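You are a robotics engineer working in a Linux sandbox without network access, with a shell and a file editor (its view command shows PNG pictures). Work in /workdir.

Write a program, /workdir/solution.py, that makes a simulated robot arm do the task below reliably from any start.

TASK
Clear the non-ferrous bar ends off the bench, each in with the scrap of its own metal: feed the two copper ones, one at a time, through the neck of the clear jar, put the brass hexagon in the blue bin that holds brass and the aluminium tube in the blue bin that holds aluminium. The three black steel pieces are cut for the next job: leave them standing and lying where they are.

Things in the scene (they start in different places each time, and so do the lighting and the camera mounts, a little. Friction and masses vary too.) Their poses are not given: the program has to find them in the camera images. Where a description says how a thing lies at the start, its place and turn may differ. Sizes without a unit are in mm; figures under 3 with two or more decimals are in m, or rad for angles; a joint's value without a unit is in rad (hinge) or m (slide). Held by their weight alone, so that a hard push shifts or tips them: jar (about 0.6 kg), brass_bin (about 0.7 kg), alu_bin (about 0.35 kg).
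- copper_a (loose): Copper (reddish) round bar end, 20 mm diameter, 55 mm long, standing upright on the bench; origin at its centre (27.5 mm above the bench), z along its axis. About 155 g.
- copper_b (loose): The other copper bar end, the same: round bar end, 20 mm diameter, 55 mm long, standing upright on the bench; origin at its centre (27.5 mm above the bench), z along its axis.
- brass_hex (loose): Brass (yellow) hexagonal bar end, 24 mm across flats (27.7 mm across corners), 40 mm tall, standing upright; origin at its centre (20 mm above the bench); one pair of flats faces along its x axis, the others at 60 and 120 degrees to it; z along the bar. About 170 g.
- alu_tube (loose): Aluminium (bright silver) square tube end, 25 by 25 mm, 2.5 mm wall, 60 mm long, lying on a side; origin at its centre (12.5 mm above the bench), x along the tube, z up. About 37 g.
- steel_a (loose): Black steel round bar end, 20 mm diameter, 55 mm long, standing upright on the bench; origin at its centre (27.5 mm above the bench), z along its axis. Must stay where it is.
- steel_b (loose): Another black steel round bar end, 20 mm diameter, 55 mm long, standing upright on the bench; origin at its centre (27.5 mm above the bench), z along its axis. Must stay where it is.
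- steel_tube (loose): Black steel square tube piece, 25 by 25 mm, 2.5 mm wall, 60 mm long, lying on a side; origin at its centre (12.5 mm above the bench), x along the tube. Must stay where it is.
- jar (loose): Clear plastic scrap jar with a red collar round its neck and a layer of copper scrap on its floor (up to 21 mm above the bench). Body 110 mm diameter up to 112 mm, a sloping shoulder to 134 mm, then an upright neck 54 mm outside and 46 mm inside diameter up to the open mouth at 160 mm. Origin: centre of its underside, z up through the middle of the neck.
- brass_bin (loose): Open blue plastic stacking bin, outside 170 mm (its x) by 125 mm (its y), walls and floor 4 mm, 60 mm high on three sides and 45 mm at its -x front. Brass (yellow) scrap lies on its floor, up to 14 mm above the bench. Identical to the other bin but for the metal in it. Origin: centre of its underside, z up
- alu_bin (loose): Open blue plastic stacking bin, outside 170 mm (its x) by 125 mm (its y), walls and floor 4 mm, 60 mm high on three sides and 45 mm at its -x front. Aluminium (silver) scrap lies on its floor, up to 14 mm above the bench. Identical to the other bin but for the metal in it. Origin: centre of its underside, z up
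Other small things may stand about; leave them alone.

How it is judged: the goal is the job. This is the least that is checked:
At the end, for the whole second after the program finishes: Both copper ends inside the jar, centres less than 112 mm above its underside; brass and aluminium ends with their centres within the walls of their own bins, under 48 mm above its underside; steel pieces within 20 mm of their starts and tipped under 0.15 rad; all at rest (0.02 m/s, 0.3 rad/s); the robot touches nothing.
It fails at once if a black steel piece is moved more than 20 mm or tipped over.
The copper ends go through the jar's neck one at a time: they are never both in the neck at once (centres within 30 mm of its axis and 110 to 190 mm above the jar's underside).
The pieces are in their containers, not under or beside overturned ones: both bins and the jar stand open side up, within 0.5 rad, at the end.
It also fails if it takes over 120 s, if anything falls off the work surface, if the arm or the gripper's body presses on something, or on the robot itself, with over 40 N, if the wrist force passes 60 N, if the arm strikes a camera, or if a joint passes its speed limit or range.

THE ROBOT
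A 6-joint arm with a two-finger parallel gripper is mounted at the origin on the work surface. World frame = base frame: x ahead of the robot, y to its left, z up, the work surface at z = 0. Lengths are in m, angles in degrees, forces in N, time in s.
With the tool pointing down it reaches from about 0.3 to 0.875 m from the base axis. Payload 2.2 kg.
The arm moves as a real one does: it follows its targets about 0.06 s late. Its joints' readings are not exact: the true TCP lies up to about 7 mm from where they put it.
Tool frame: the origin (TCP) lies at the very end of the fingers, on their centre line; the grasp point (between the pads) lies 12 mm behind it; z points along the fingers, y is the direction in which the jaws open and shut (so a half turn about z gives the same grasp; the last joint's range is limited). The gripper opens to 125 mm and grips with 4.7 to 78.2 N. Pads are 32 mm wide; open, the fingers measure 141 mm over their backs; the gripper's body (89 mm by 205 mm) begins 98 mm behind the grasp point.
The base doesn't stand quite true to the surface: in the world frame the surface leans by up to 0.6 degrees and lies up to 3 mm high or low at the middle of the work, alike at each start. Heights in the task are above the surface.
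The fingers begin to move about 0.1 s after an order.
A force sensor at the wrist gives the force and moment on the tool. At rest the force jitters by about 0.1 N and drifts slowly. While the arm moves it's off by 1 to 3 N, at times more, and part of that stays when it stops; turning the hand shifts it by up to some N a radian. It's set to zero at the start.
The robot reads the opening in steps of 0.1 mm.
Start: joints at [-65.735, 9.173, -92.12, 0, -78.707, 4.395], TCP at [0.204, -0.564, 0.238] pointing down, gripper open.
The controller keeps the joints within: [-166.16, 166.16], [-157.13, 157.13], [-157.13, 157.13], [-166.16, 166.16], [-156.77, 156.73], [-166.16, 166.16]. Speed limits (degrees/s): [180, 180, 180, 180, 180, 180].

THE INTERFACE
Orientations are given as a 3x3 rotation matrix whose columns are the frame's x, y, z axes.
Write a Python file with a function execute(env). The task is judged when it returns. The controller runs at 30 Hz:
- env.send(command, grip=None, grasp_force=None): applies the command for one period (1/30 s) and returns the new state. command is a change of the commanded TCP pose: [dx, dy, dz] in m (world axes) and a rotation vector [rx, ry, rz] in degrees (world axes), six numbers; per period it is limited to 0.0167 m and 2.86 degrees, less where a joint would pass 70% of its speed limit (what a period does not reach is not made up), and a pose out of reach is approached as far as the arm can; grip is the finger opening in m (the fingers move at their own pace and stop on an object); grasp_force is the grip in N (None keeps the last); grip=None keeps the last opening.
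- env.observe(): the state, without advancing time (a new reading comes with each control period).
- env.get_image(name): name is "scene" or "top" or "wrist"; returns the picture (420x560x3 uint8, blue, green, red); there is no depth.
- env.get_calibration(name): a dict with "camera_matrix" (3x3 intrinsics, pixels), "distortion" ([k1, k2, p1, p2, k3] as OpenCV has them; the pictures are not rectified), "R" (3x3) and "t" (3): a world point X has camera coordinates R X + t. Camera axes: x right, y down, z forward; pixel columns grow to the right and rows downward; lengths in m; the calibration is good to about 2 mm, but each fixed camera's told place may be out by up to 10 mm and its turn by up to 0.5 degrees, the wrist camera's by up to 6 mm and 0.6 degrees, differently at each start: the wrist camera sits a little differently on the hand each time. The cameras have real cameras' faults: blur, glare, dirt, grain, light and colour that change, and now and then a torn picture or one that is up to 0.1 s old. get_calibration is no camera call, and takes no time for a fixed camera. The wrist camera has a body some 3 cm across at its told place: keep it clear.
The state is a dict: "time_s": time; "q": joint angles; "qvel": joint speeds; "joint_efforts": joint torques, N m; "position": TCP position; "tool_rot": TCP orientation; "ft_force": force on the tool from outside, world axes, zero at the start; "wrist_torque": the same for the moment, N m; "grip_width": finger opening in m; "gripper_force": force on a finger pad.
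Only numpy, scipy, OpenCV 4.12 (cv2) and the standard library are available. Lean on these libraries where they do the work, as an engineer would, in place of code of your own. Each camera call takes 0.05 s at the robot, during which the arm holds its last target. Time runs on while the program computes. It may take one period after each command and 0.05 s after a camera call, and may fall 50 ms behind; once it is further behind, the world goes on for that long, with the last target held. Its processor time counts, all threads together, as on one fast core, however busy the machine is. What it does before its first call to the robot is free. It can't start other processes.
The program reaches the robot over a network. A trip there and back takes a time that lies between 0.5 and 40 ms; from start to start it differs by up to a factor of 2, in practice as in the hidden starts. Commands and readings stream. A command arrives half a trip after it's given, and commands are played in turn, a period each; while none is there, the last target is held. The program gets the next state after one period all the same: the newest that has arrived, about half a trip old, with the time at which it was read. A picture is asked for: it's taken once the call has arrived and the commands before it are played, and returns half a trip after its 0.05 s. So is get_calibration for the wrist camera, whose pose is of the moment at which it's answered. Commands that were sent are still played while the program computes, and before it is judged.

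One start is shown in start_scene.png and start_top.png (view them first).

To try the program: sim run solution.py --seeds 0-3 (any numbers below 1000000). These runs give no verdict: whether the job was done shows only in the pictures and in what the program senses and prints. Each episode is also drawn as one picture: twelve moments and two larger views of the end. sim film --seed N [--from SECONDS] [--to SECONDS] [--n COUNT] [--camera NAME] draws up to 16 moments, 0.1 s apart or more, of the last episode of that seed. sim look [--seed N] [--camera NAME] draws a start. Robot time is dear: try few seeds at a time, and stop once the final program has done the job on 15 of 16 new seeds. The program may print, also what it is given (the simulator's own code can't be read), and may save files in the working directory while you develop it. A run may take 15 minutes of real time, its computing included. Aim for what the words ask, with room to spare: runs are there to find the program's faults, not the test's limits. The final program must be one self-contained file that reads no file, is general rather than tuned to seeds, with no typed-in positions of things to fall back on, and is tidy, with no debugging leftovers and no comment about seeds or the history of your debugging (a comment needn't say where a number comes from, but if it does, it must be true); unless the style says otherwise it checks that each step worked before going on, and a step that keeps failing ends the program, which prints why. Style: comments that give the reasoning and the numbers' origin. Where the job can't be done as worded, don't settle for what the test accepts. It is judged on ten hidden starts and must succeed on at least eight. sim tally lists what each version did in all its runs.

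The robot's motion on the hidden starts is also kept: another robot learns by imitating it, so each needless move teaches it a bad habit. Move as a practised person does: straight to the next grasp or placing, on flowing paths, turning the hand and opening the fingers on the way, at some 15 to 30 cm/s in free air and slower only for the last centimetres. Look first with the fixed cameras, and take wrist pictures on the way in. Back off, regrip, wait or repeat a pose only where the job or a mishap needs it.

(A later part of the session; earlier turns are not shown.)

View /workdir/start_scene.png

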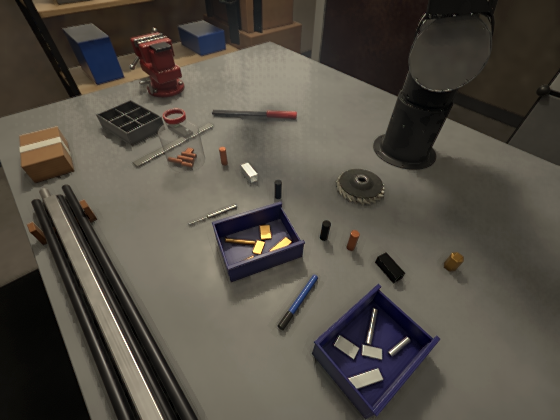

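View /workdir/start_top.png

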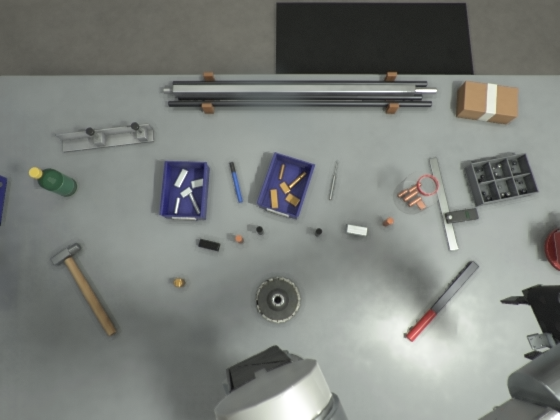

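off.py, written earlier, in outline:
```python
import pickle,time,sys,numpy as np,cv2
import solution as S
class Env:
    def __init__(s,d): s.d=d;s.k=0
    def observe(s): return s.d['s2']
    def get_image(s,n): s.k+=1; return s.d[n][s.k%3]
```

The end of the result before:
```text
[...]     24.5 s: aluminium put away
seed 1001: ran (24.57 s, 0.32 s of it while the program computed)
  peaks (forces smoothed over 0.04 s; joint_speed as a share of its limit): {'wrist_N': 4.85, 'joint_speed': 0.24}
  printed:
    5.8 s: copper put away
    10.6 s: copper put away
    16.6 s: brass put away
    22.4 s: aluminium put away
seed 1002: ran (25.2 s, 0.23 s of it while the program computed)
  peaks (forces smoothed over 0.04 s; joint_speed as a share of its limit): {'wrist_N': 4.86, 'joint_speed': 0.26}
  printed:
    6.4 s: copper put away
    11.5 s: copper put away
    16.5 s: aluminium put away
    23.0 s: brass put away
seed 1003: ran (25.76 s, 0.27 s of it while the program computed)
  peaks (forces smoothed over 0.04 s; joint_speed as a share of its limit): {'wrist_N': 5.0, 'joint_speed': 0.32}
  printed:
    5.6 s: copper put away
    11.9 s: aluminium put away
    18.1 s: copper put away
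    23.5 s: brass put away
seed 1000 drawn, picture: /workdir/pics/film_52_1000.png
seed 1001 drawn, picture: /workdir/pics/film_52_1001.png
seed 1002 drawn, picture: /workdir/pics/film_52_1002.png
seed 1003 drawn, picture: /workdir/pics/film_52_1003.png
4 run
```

```bash
cd /workdir; cat > sheet.py <<'E'
import sys,glob,cv2,numpy as np
rows=[]
for s in sys.argv[1:]:
    im=cv2.imread(sorted(glob.glob(f'pics/film_*_{s}.png'))[-1])
    up=lambda a:cv2.resize(a,(560,420),interpolation=cv2.INTER_CUBIC)
    rows.append(np.hstack([up(im[:225,:300])[:,40:520],up(im[450:675,900:])[:,40:520],im[690:1110,120:480],cv2.resize(im[760:1030,690:1130],(684,420),interpolation=cv2.INTER_CUBIC)]))
cv2.imwrite('pics/sheet.png',np.vstack(rows))
E
python3 sheet.py 1000 1001 1002 1003
```

View /workdir/pics/sheet.png

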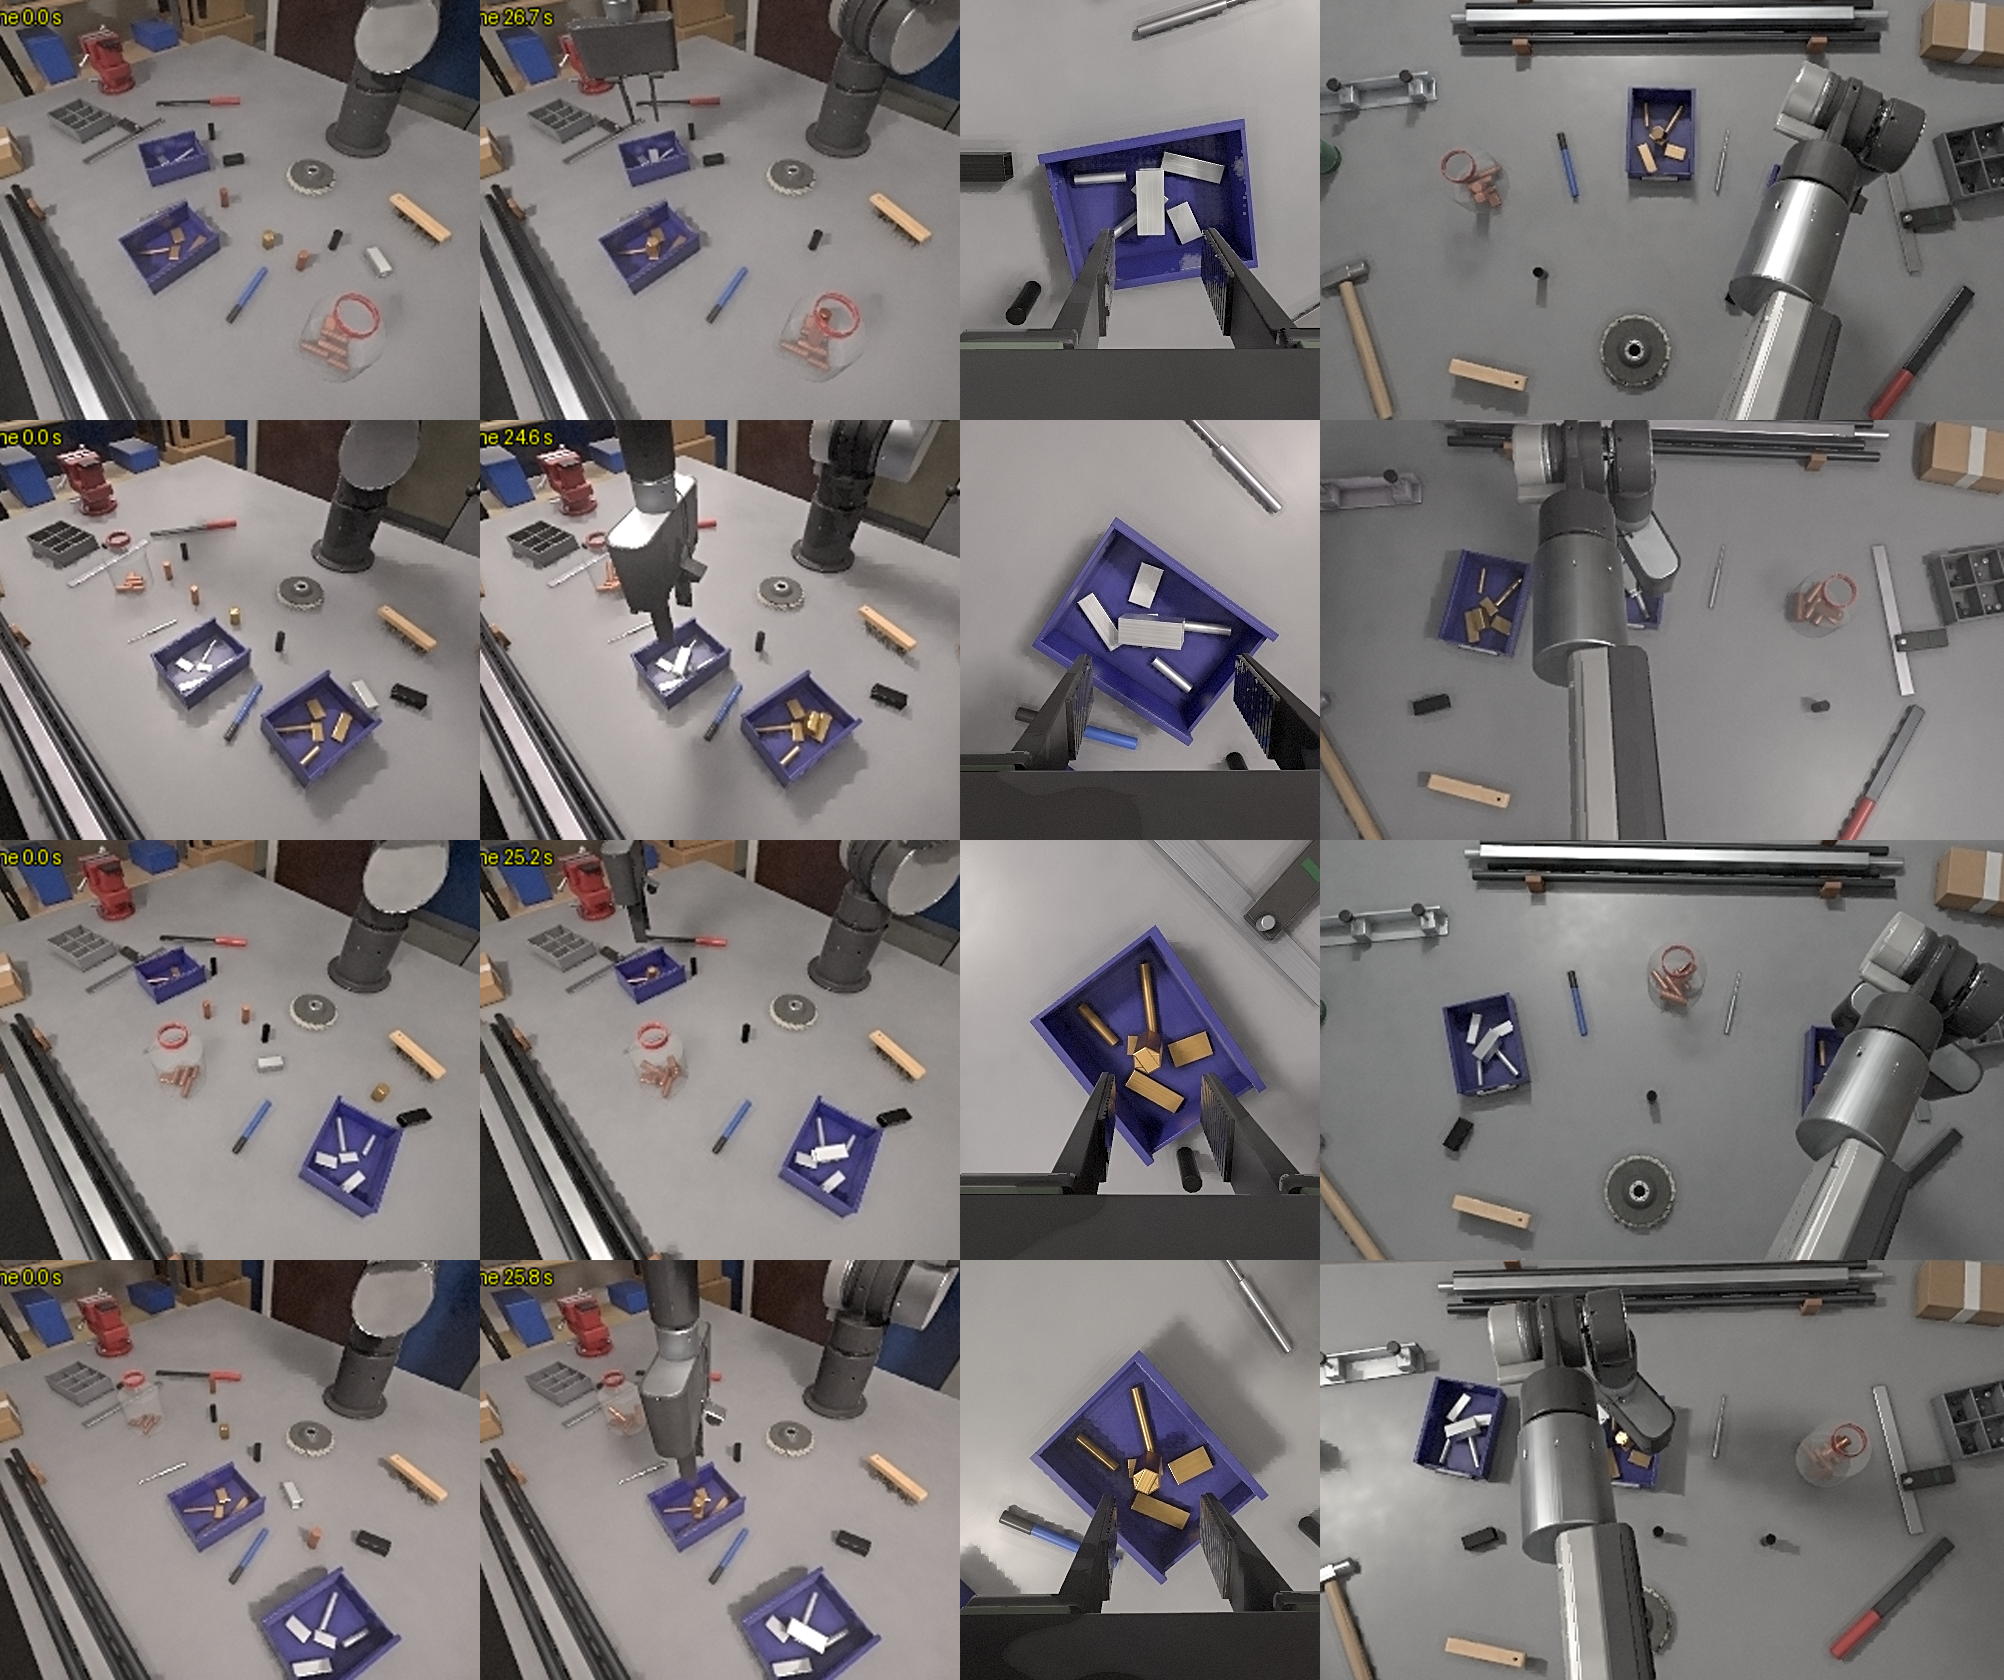

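```bash
cd /workdir; sim run solution.py --seeds 1004-1007 --film | grep -v drawn; python3 sheet.py 1004 1005 1006 1007
```

View /workdir/pics/sheet.png

```text
seed 1004: ran (26.93 s, 0.38 s of it while the program computed)
  peaks (forces smoothed over 0.04 s; joint_speed as a share of its limit): {'wrist_N': 4.73, 'joint_speed': 0.26}
  printed:
    6.6 s: copper put away
    12.8 s: copper put away
    18.3 s: brass put away
    24.7 s: aluminium put away
seed 1005: ran (25.37 s, 0.23 s of it while the program computed)
  peaks (forces smoothed over 0.04 s; joint_speed as a share of its limit): {'wrist_N': 4.78, 'joint_speed': 0.23}
  printed:
    5.6 s: copper put away
    11.5 s: brass put away
    18.1 s: copper put away
    23.1 s: aluminium put away
seed 1006: ran (24.33 s, 0.38 s of it while the program computed)
  peaks (forces smoothed over 0.04 s; joint_speed as a share of its limit): {'wrist_N': 4.8, 'joint_speed': 0.26}
  printed:
    5.7 s: aluminium put away
    11.1 s: copper put away
    16.1 s: copper put away
    22.1 s: brass put away
seed 1007: ran (27.11 s, 0.18 s of it while the program computed)
  peaks (forces smoothed over 0.04 s; joint_speed as a share of its limit): {'wrist_N': 4.92, 'joint_speed': 0.23}
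  printed:
    7.5 s: brass put away
    12.7 s: copper put away
    17.6 s: copper put away
    24.9 s: aluminium put away
4 run
```

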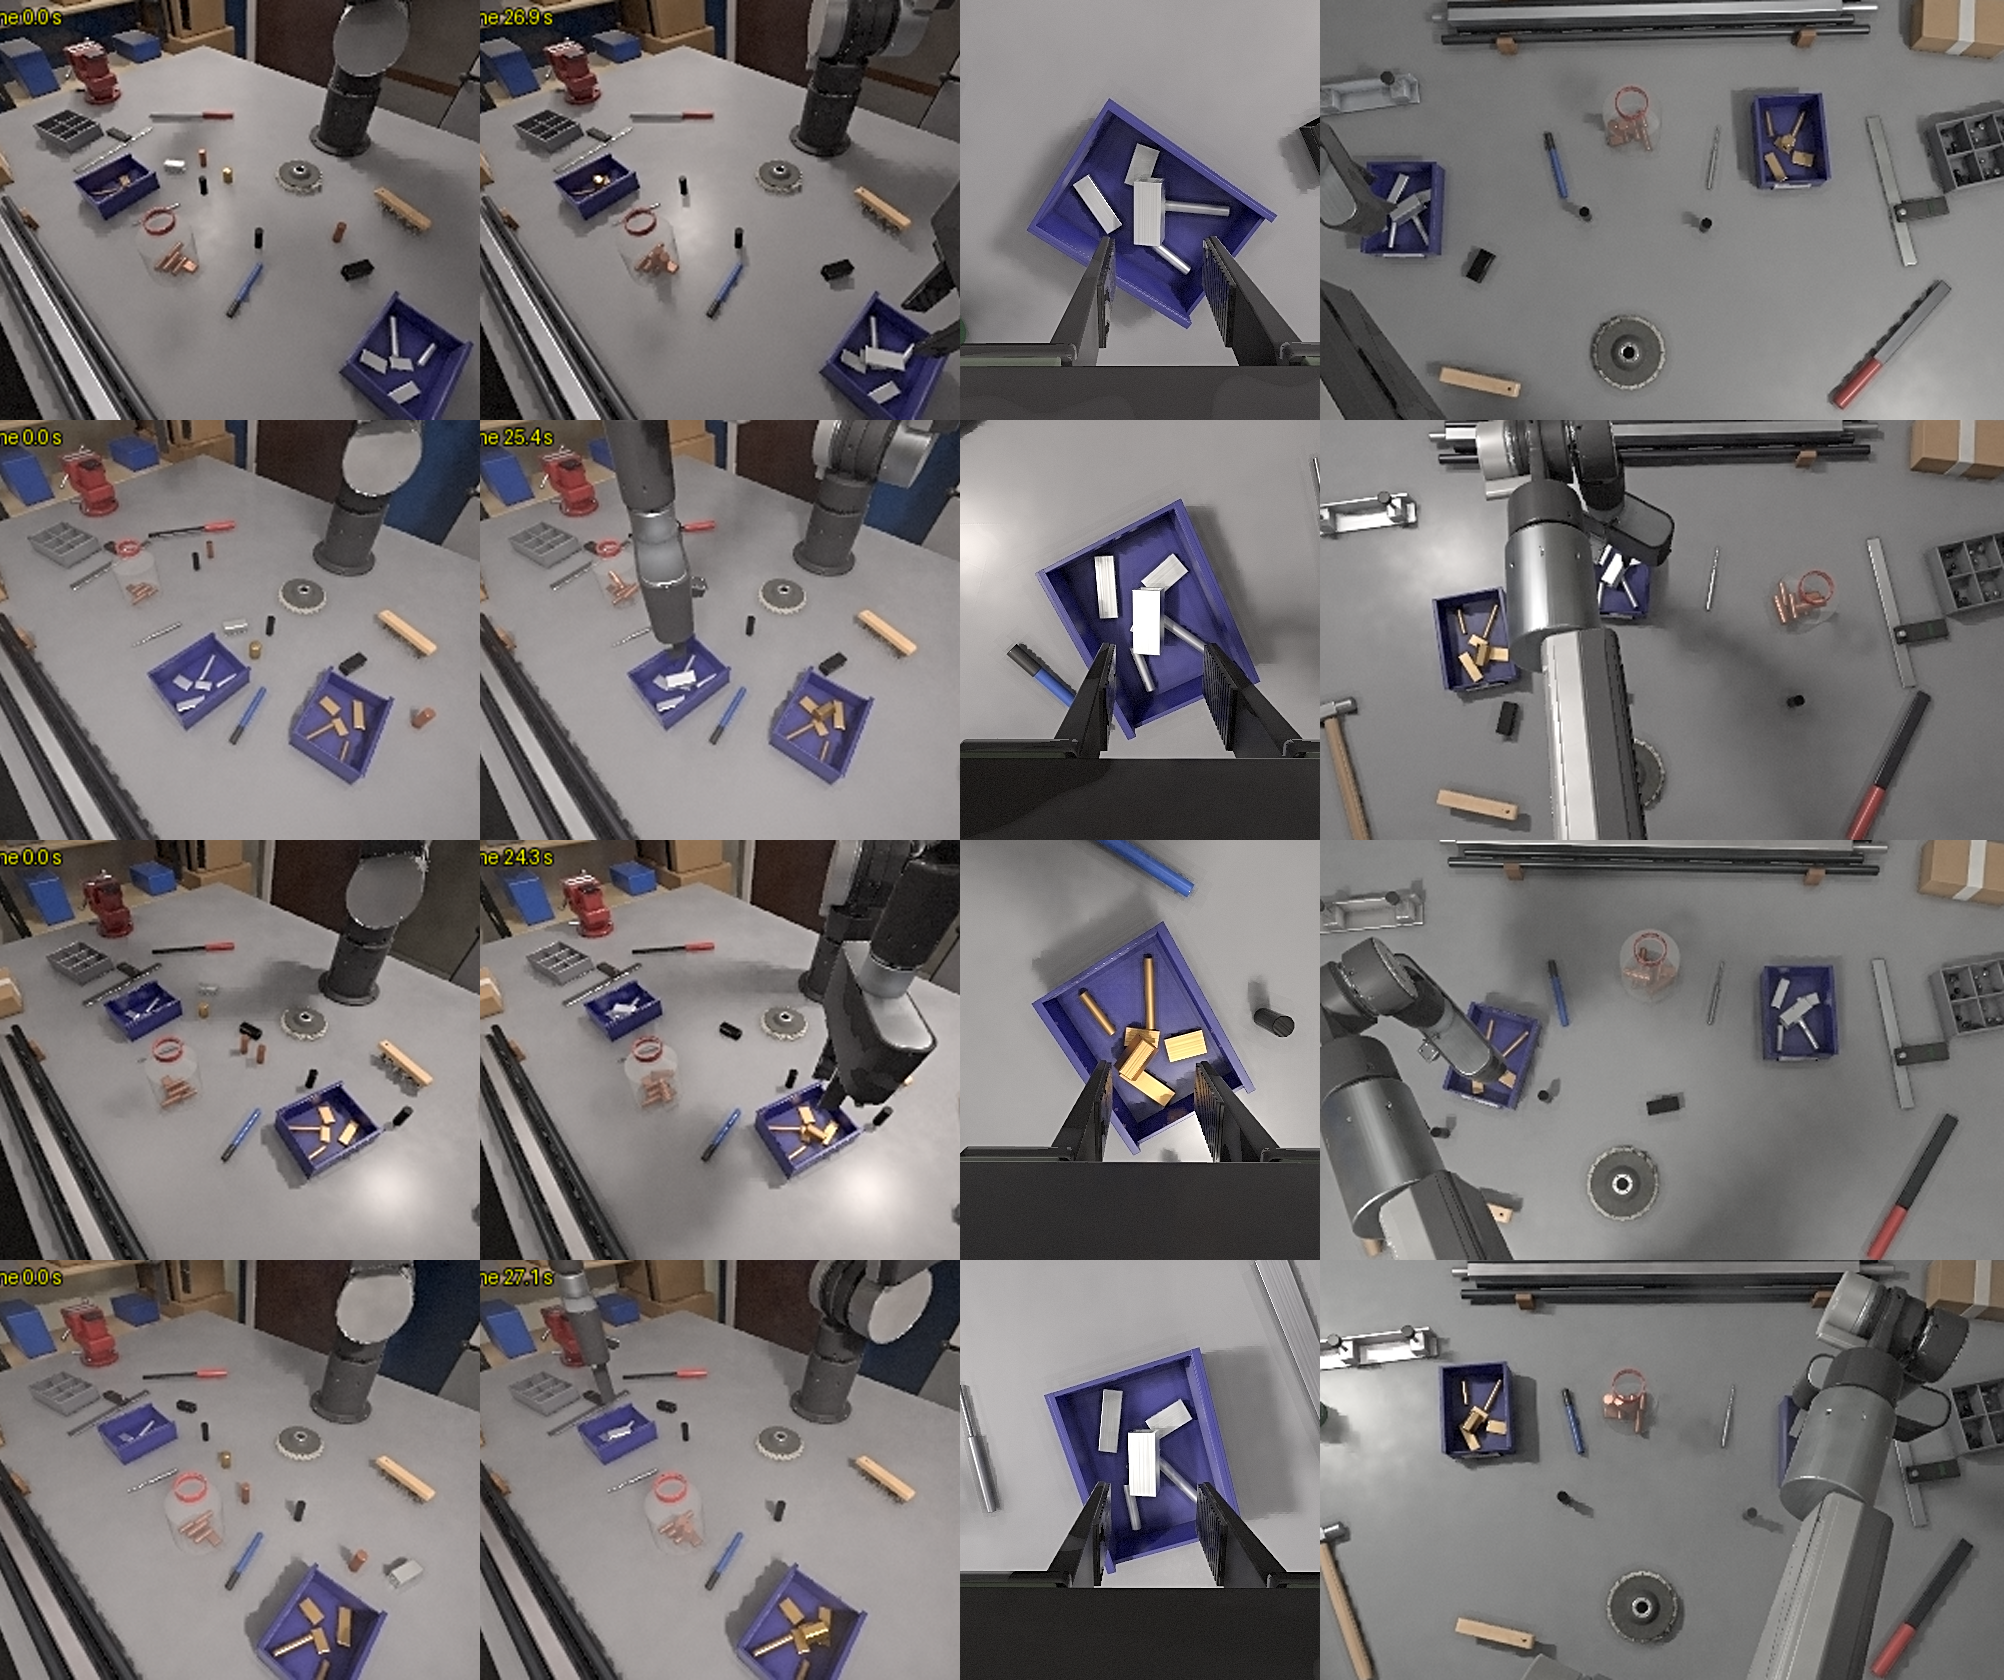

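```bash
cd /workdir; sim run solution.py --seeds 1008-1011 --film | grep -v drawn; python3 sheet.py 1008 1009 1010 1011
```

View /workdir/pics/sheet.png

```text
seed 1008: ran (25.25 s, 0.47 s of it while the program computed)
  peaks (forces smoothed over 0.04 s; joint_speed as a share of its limit): {'wrist_N': 5.07, 'joint_speed': 0.25}
  printed:
    6.2 s: aluminium put away
    12.4 s: copper put away
    18.0 s: copper put away
    23.0 s: brass put away
seed 1009: ran (26.45 s, 0.33 s of it while the program computed)
  peaks (forces smoothed over 0.04 s; joint_speed as a share of its limit): {'wrist_N': 4.69, 'joint_speed': 0.33}
  printed:
    7.4 s: copper put away
    12.8 s: aluminium put away
    17.8 s: copper put away
    24.2 s: brass put away
seed 1010: ran (24.22 s, 0.23 s of it while the program computed)
  peaks (forces smoothed over 0.04 s; joint_speed as a share of its limit): {'wrist_N': 4.93, 'joint_speed': 0.41}
  printed:
    6.2 s: copper put away
    11.6 s: brass put away
    16.7 s: copper put away
    22.0 s: aluminium put away
seed 1011: ran (25.55 s, 0.28 s of it while the program computed)
  peaks (forces smoothed over 0.04 s; joint_speed as a share of its limit): {'wrist_N': 4.61, 'joint_speed': 0.25}
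  printed:
    6.2 s: aluminium put away
    12.1 s: copper put away
    17.0 s: copper put away
    23.3 s: brass put away
4 run
```

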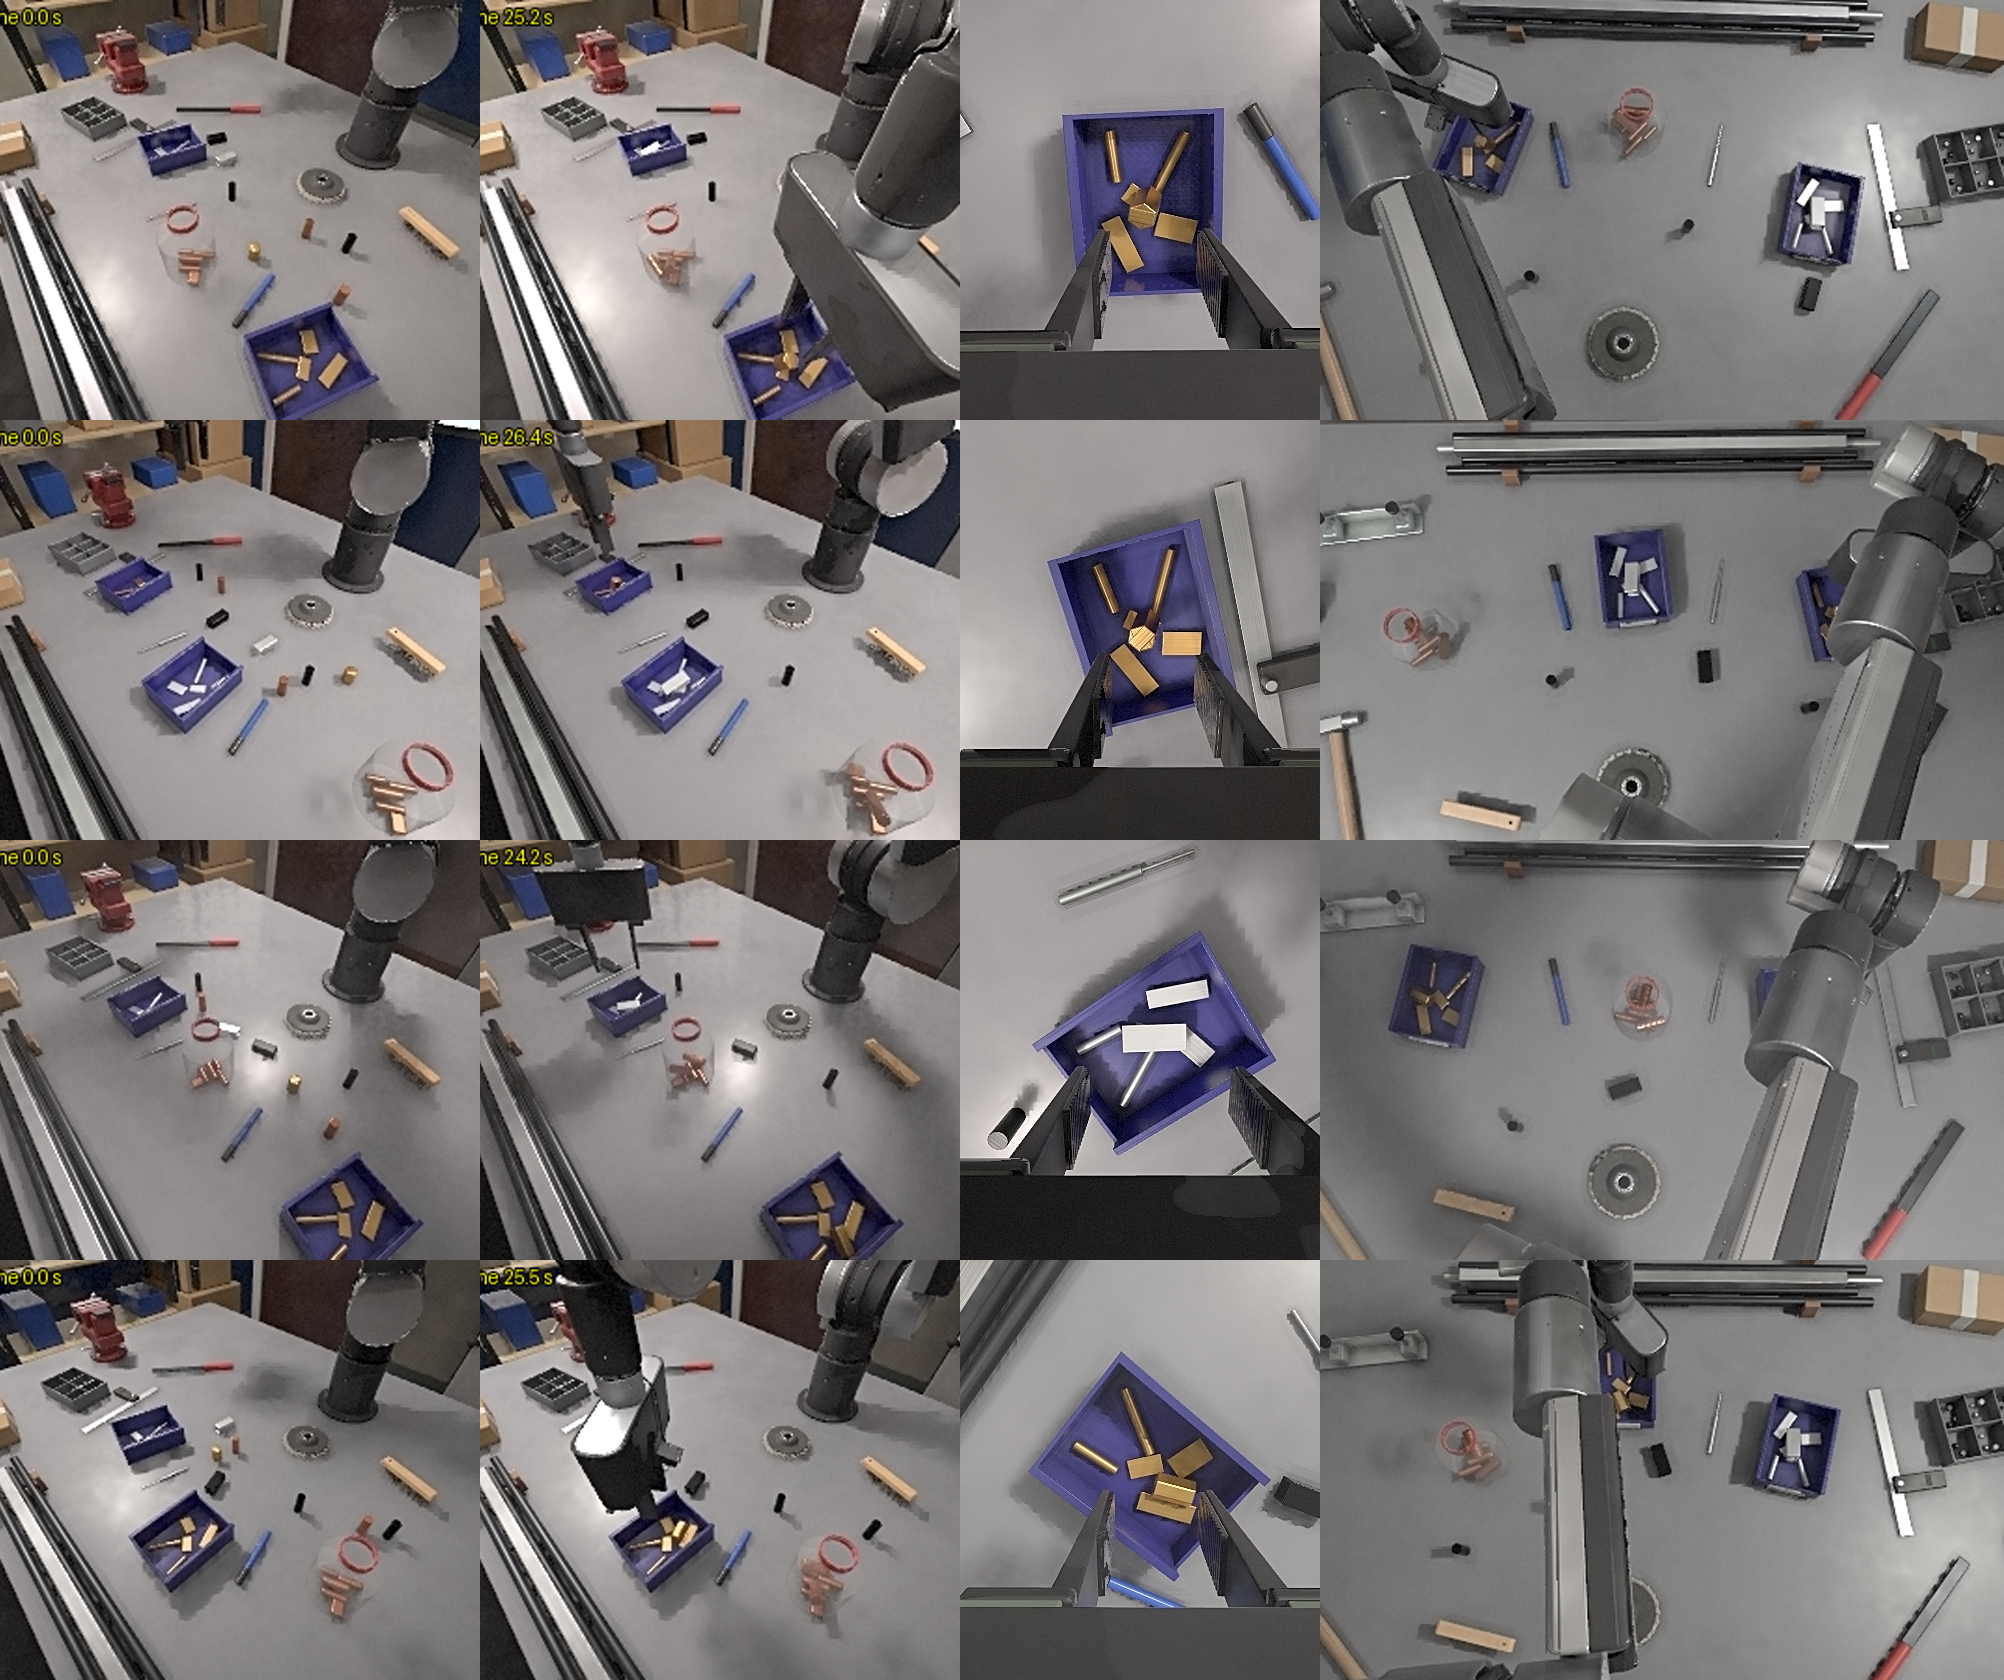

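```bash
cd /workdir; sim film --seed 1011 --from 23.3 --to 24.8 --n 16 --camera wrist; cp $(ls -t pics/part_*_1011.png | head -1) pics/p.png; sim run solution.py --seeds 1012-1015 --film | grep -v drawn; python3 sheet.py 1012 1013 1014 1015; sim tally solution.py
```

View /workdir/pics/p.png

View /workdir/pics/sheet.png

```text
picture: /workdir/pics/part_4_1011.png
seed 1012: ran (24.98 s, 0.4 s of it while the program computed)
  peaks (forces smoothed over 0.04 s; joint_speed as a share of its limit): {'wrist_N': 5.03, 'joint_speed': 0.45}
  printed:
    7.2 s: copper put away
    12.2 s: brass put away
    18.1 s: copper put away
    22.8 s: aluminium put away
seed 1013: ran (25.14 s, 0.4 s of it while the program computed)
  peaks (forces smoothed over 0.04 s; joint_speed as a share of its limit): {'wrist_N': 4.87, 'joint_speed': 0.26}
  printed:
    6.0 s: brass put away
    13.0 s: copper put away
    17.7 s: copper put away
    22.9 s: aluminium put away
seed 1014: ran (27.23 s, 1.02 s of it while the program computed)
  peaks (forces smoothed over 0.04 s; joint_speed as a share of its limit): {'wrist_N': 4.86, 'joint_speed': 0.24}
  printed:
    8.4 s: copper put away
    14.1 s: copper put away
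    19.9 s: aluminium put away
    25.0 s: brass put away
seed 1015: ran (25.87 s, 0.38 s of it while the program computed)
  peaks (forces smoothed over 0.04 s; joint_speed as a share of its limit): {'wrist_N': 4.72, 'joint_speed': 0.26}
  printed:
    7.4 s: copper put away
    12.7 s: copper put away
    18.4 s: brass put away
    23.6 s: aluminium put away
4 run
version 1, cap.py: 40 runs, on seeds 0-39; peak wrist force 0 N, highest fall 0 mm
version 2, dev.py: 1 runs, on seeds 3; peak wrist force 6 N, highest fall 78 mm
version 3, touch.py: 3 runs, on seeds 5-7; peak wrist force 20 N, highest fall 0 mm
version 4, dev.py: 3 runs, on seeds 0,2,8; peak wrist force 5 N, highest fall 84 mm
version 5, fault.py: 1 runs, on seeds 6; peak wrist force 22 N, highest fall 93 mm
version 6, solution.py as it stands: 16 runs, on seeds 1000-1015; peak wrist force 5 N, highest fall 94 mm
```

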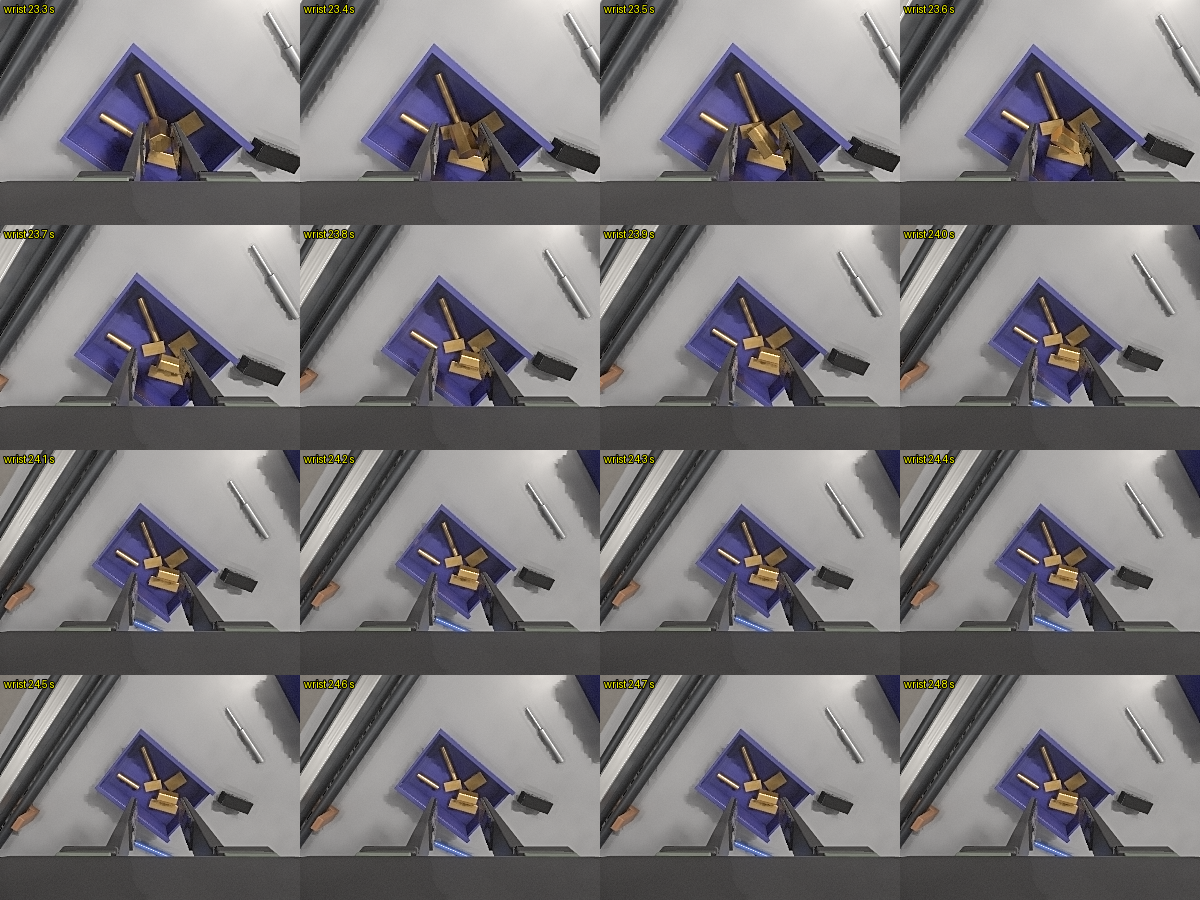

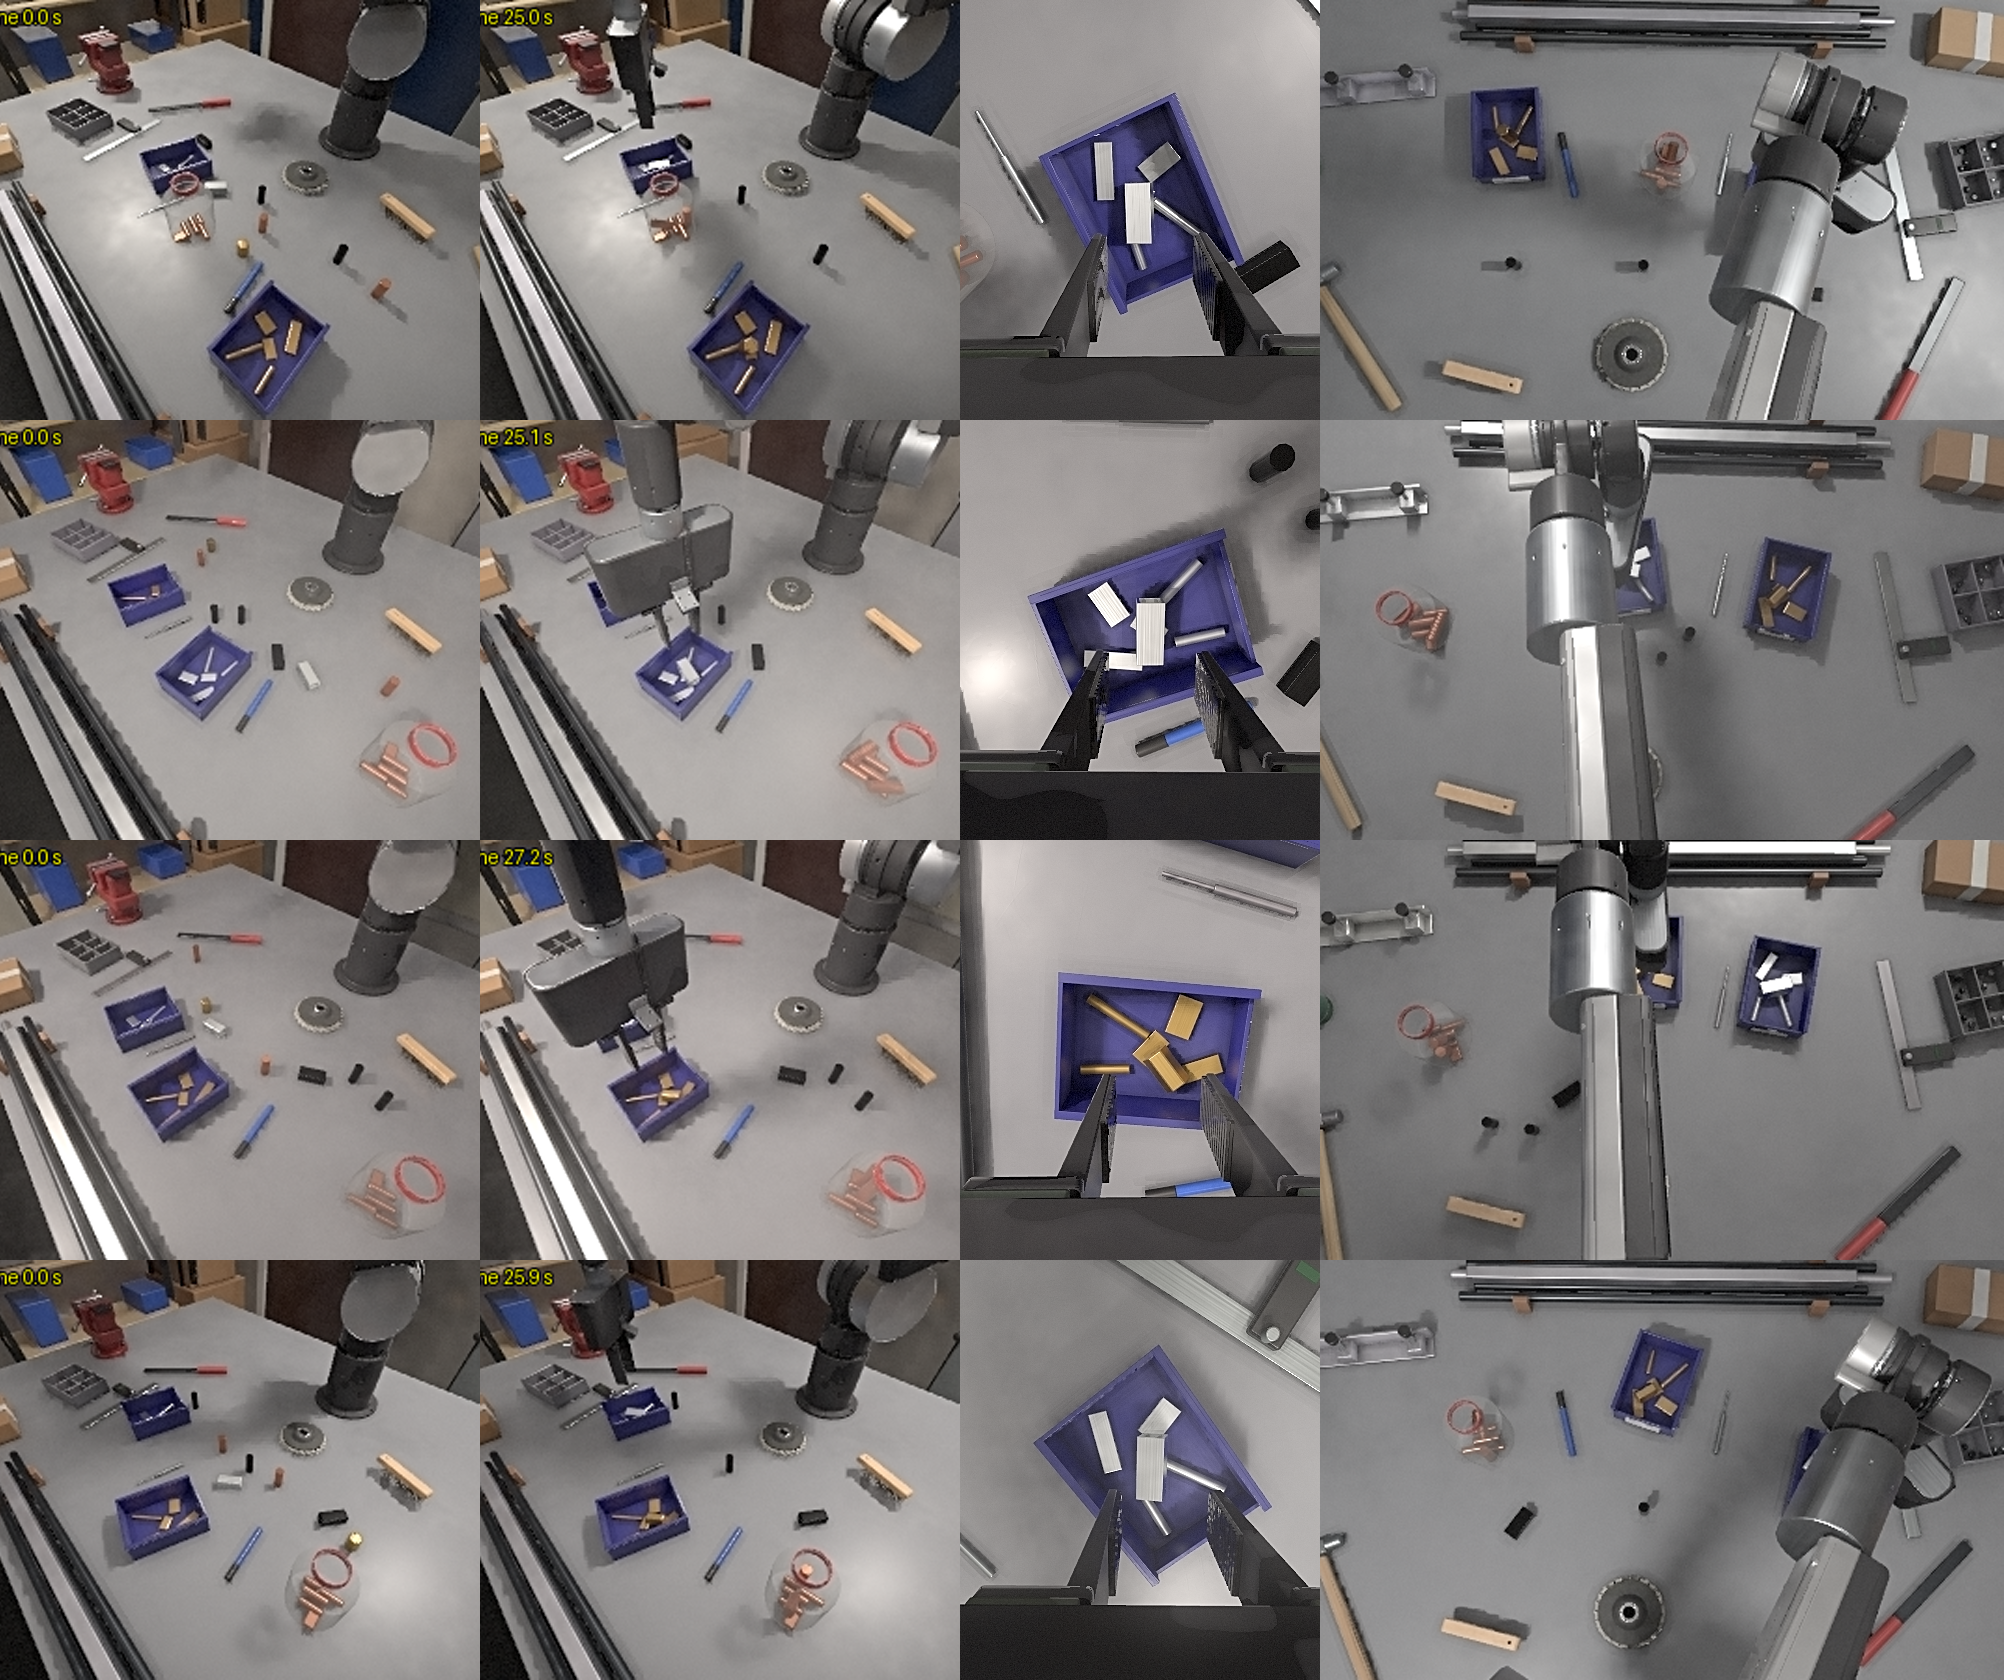

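```bash
cd /workdir; python3 - <<'E'
from off import *
class E2(Env):
    def send(s,c,g=None,f=None): s.c.append(c); return s.d['s2']
for p in ([.45,.35,.03,-.5,0],[.68,0,.17,-1.2,0],[.4,-.35,.016,-2.1,.4]):
    e=E2(D[0]);e.c=[];a=S.Arm(e);park=a.pose;a.pose=np.array(p);S.stand_back(a,park);c=np.array(e.c)
    print(np.allclose(a.pose,park),'%.4f m %.2f deg'%(np.linalg.norm(c[:,:3],axis=1).max(),np.linalg.norm(c[:,3:],axis=1).max()))
E
grep -nE "^import|^from|open\(|seed" solution.py; wc -l solution.py
```

```text
True 0.0093 m 0.40 deg
True 0.0093 m 0.02 deg
True 0.0092 m 1.44 deg
9:import itertools
10:from dataclasses import dataclass, replace
12:import cv2
13:import numpy as np
14:from scipy.interpolate import BSpline
15:from scipy.signal import fftconvolve
16:from scipy.spatial.transform import Rotation
845 solution.py
```

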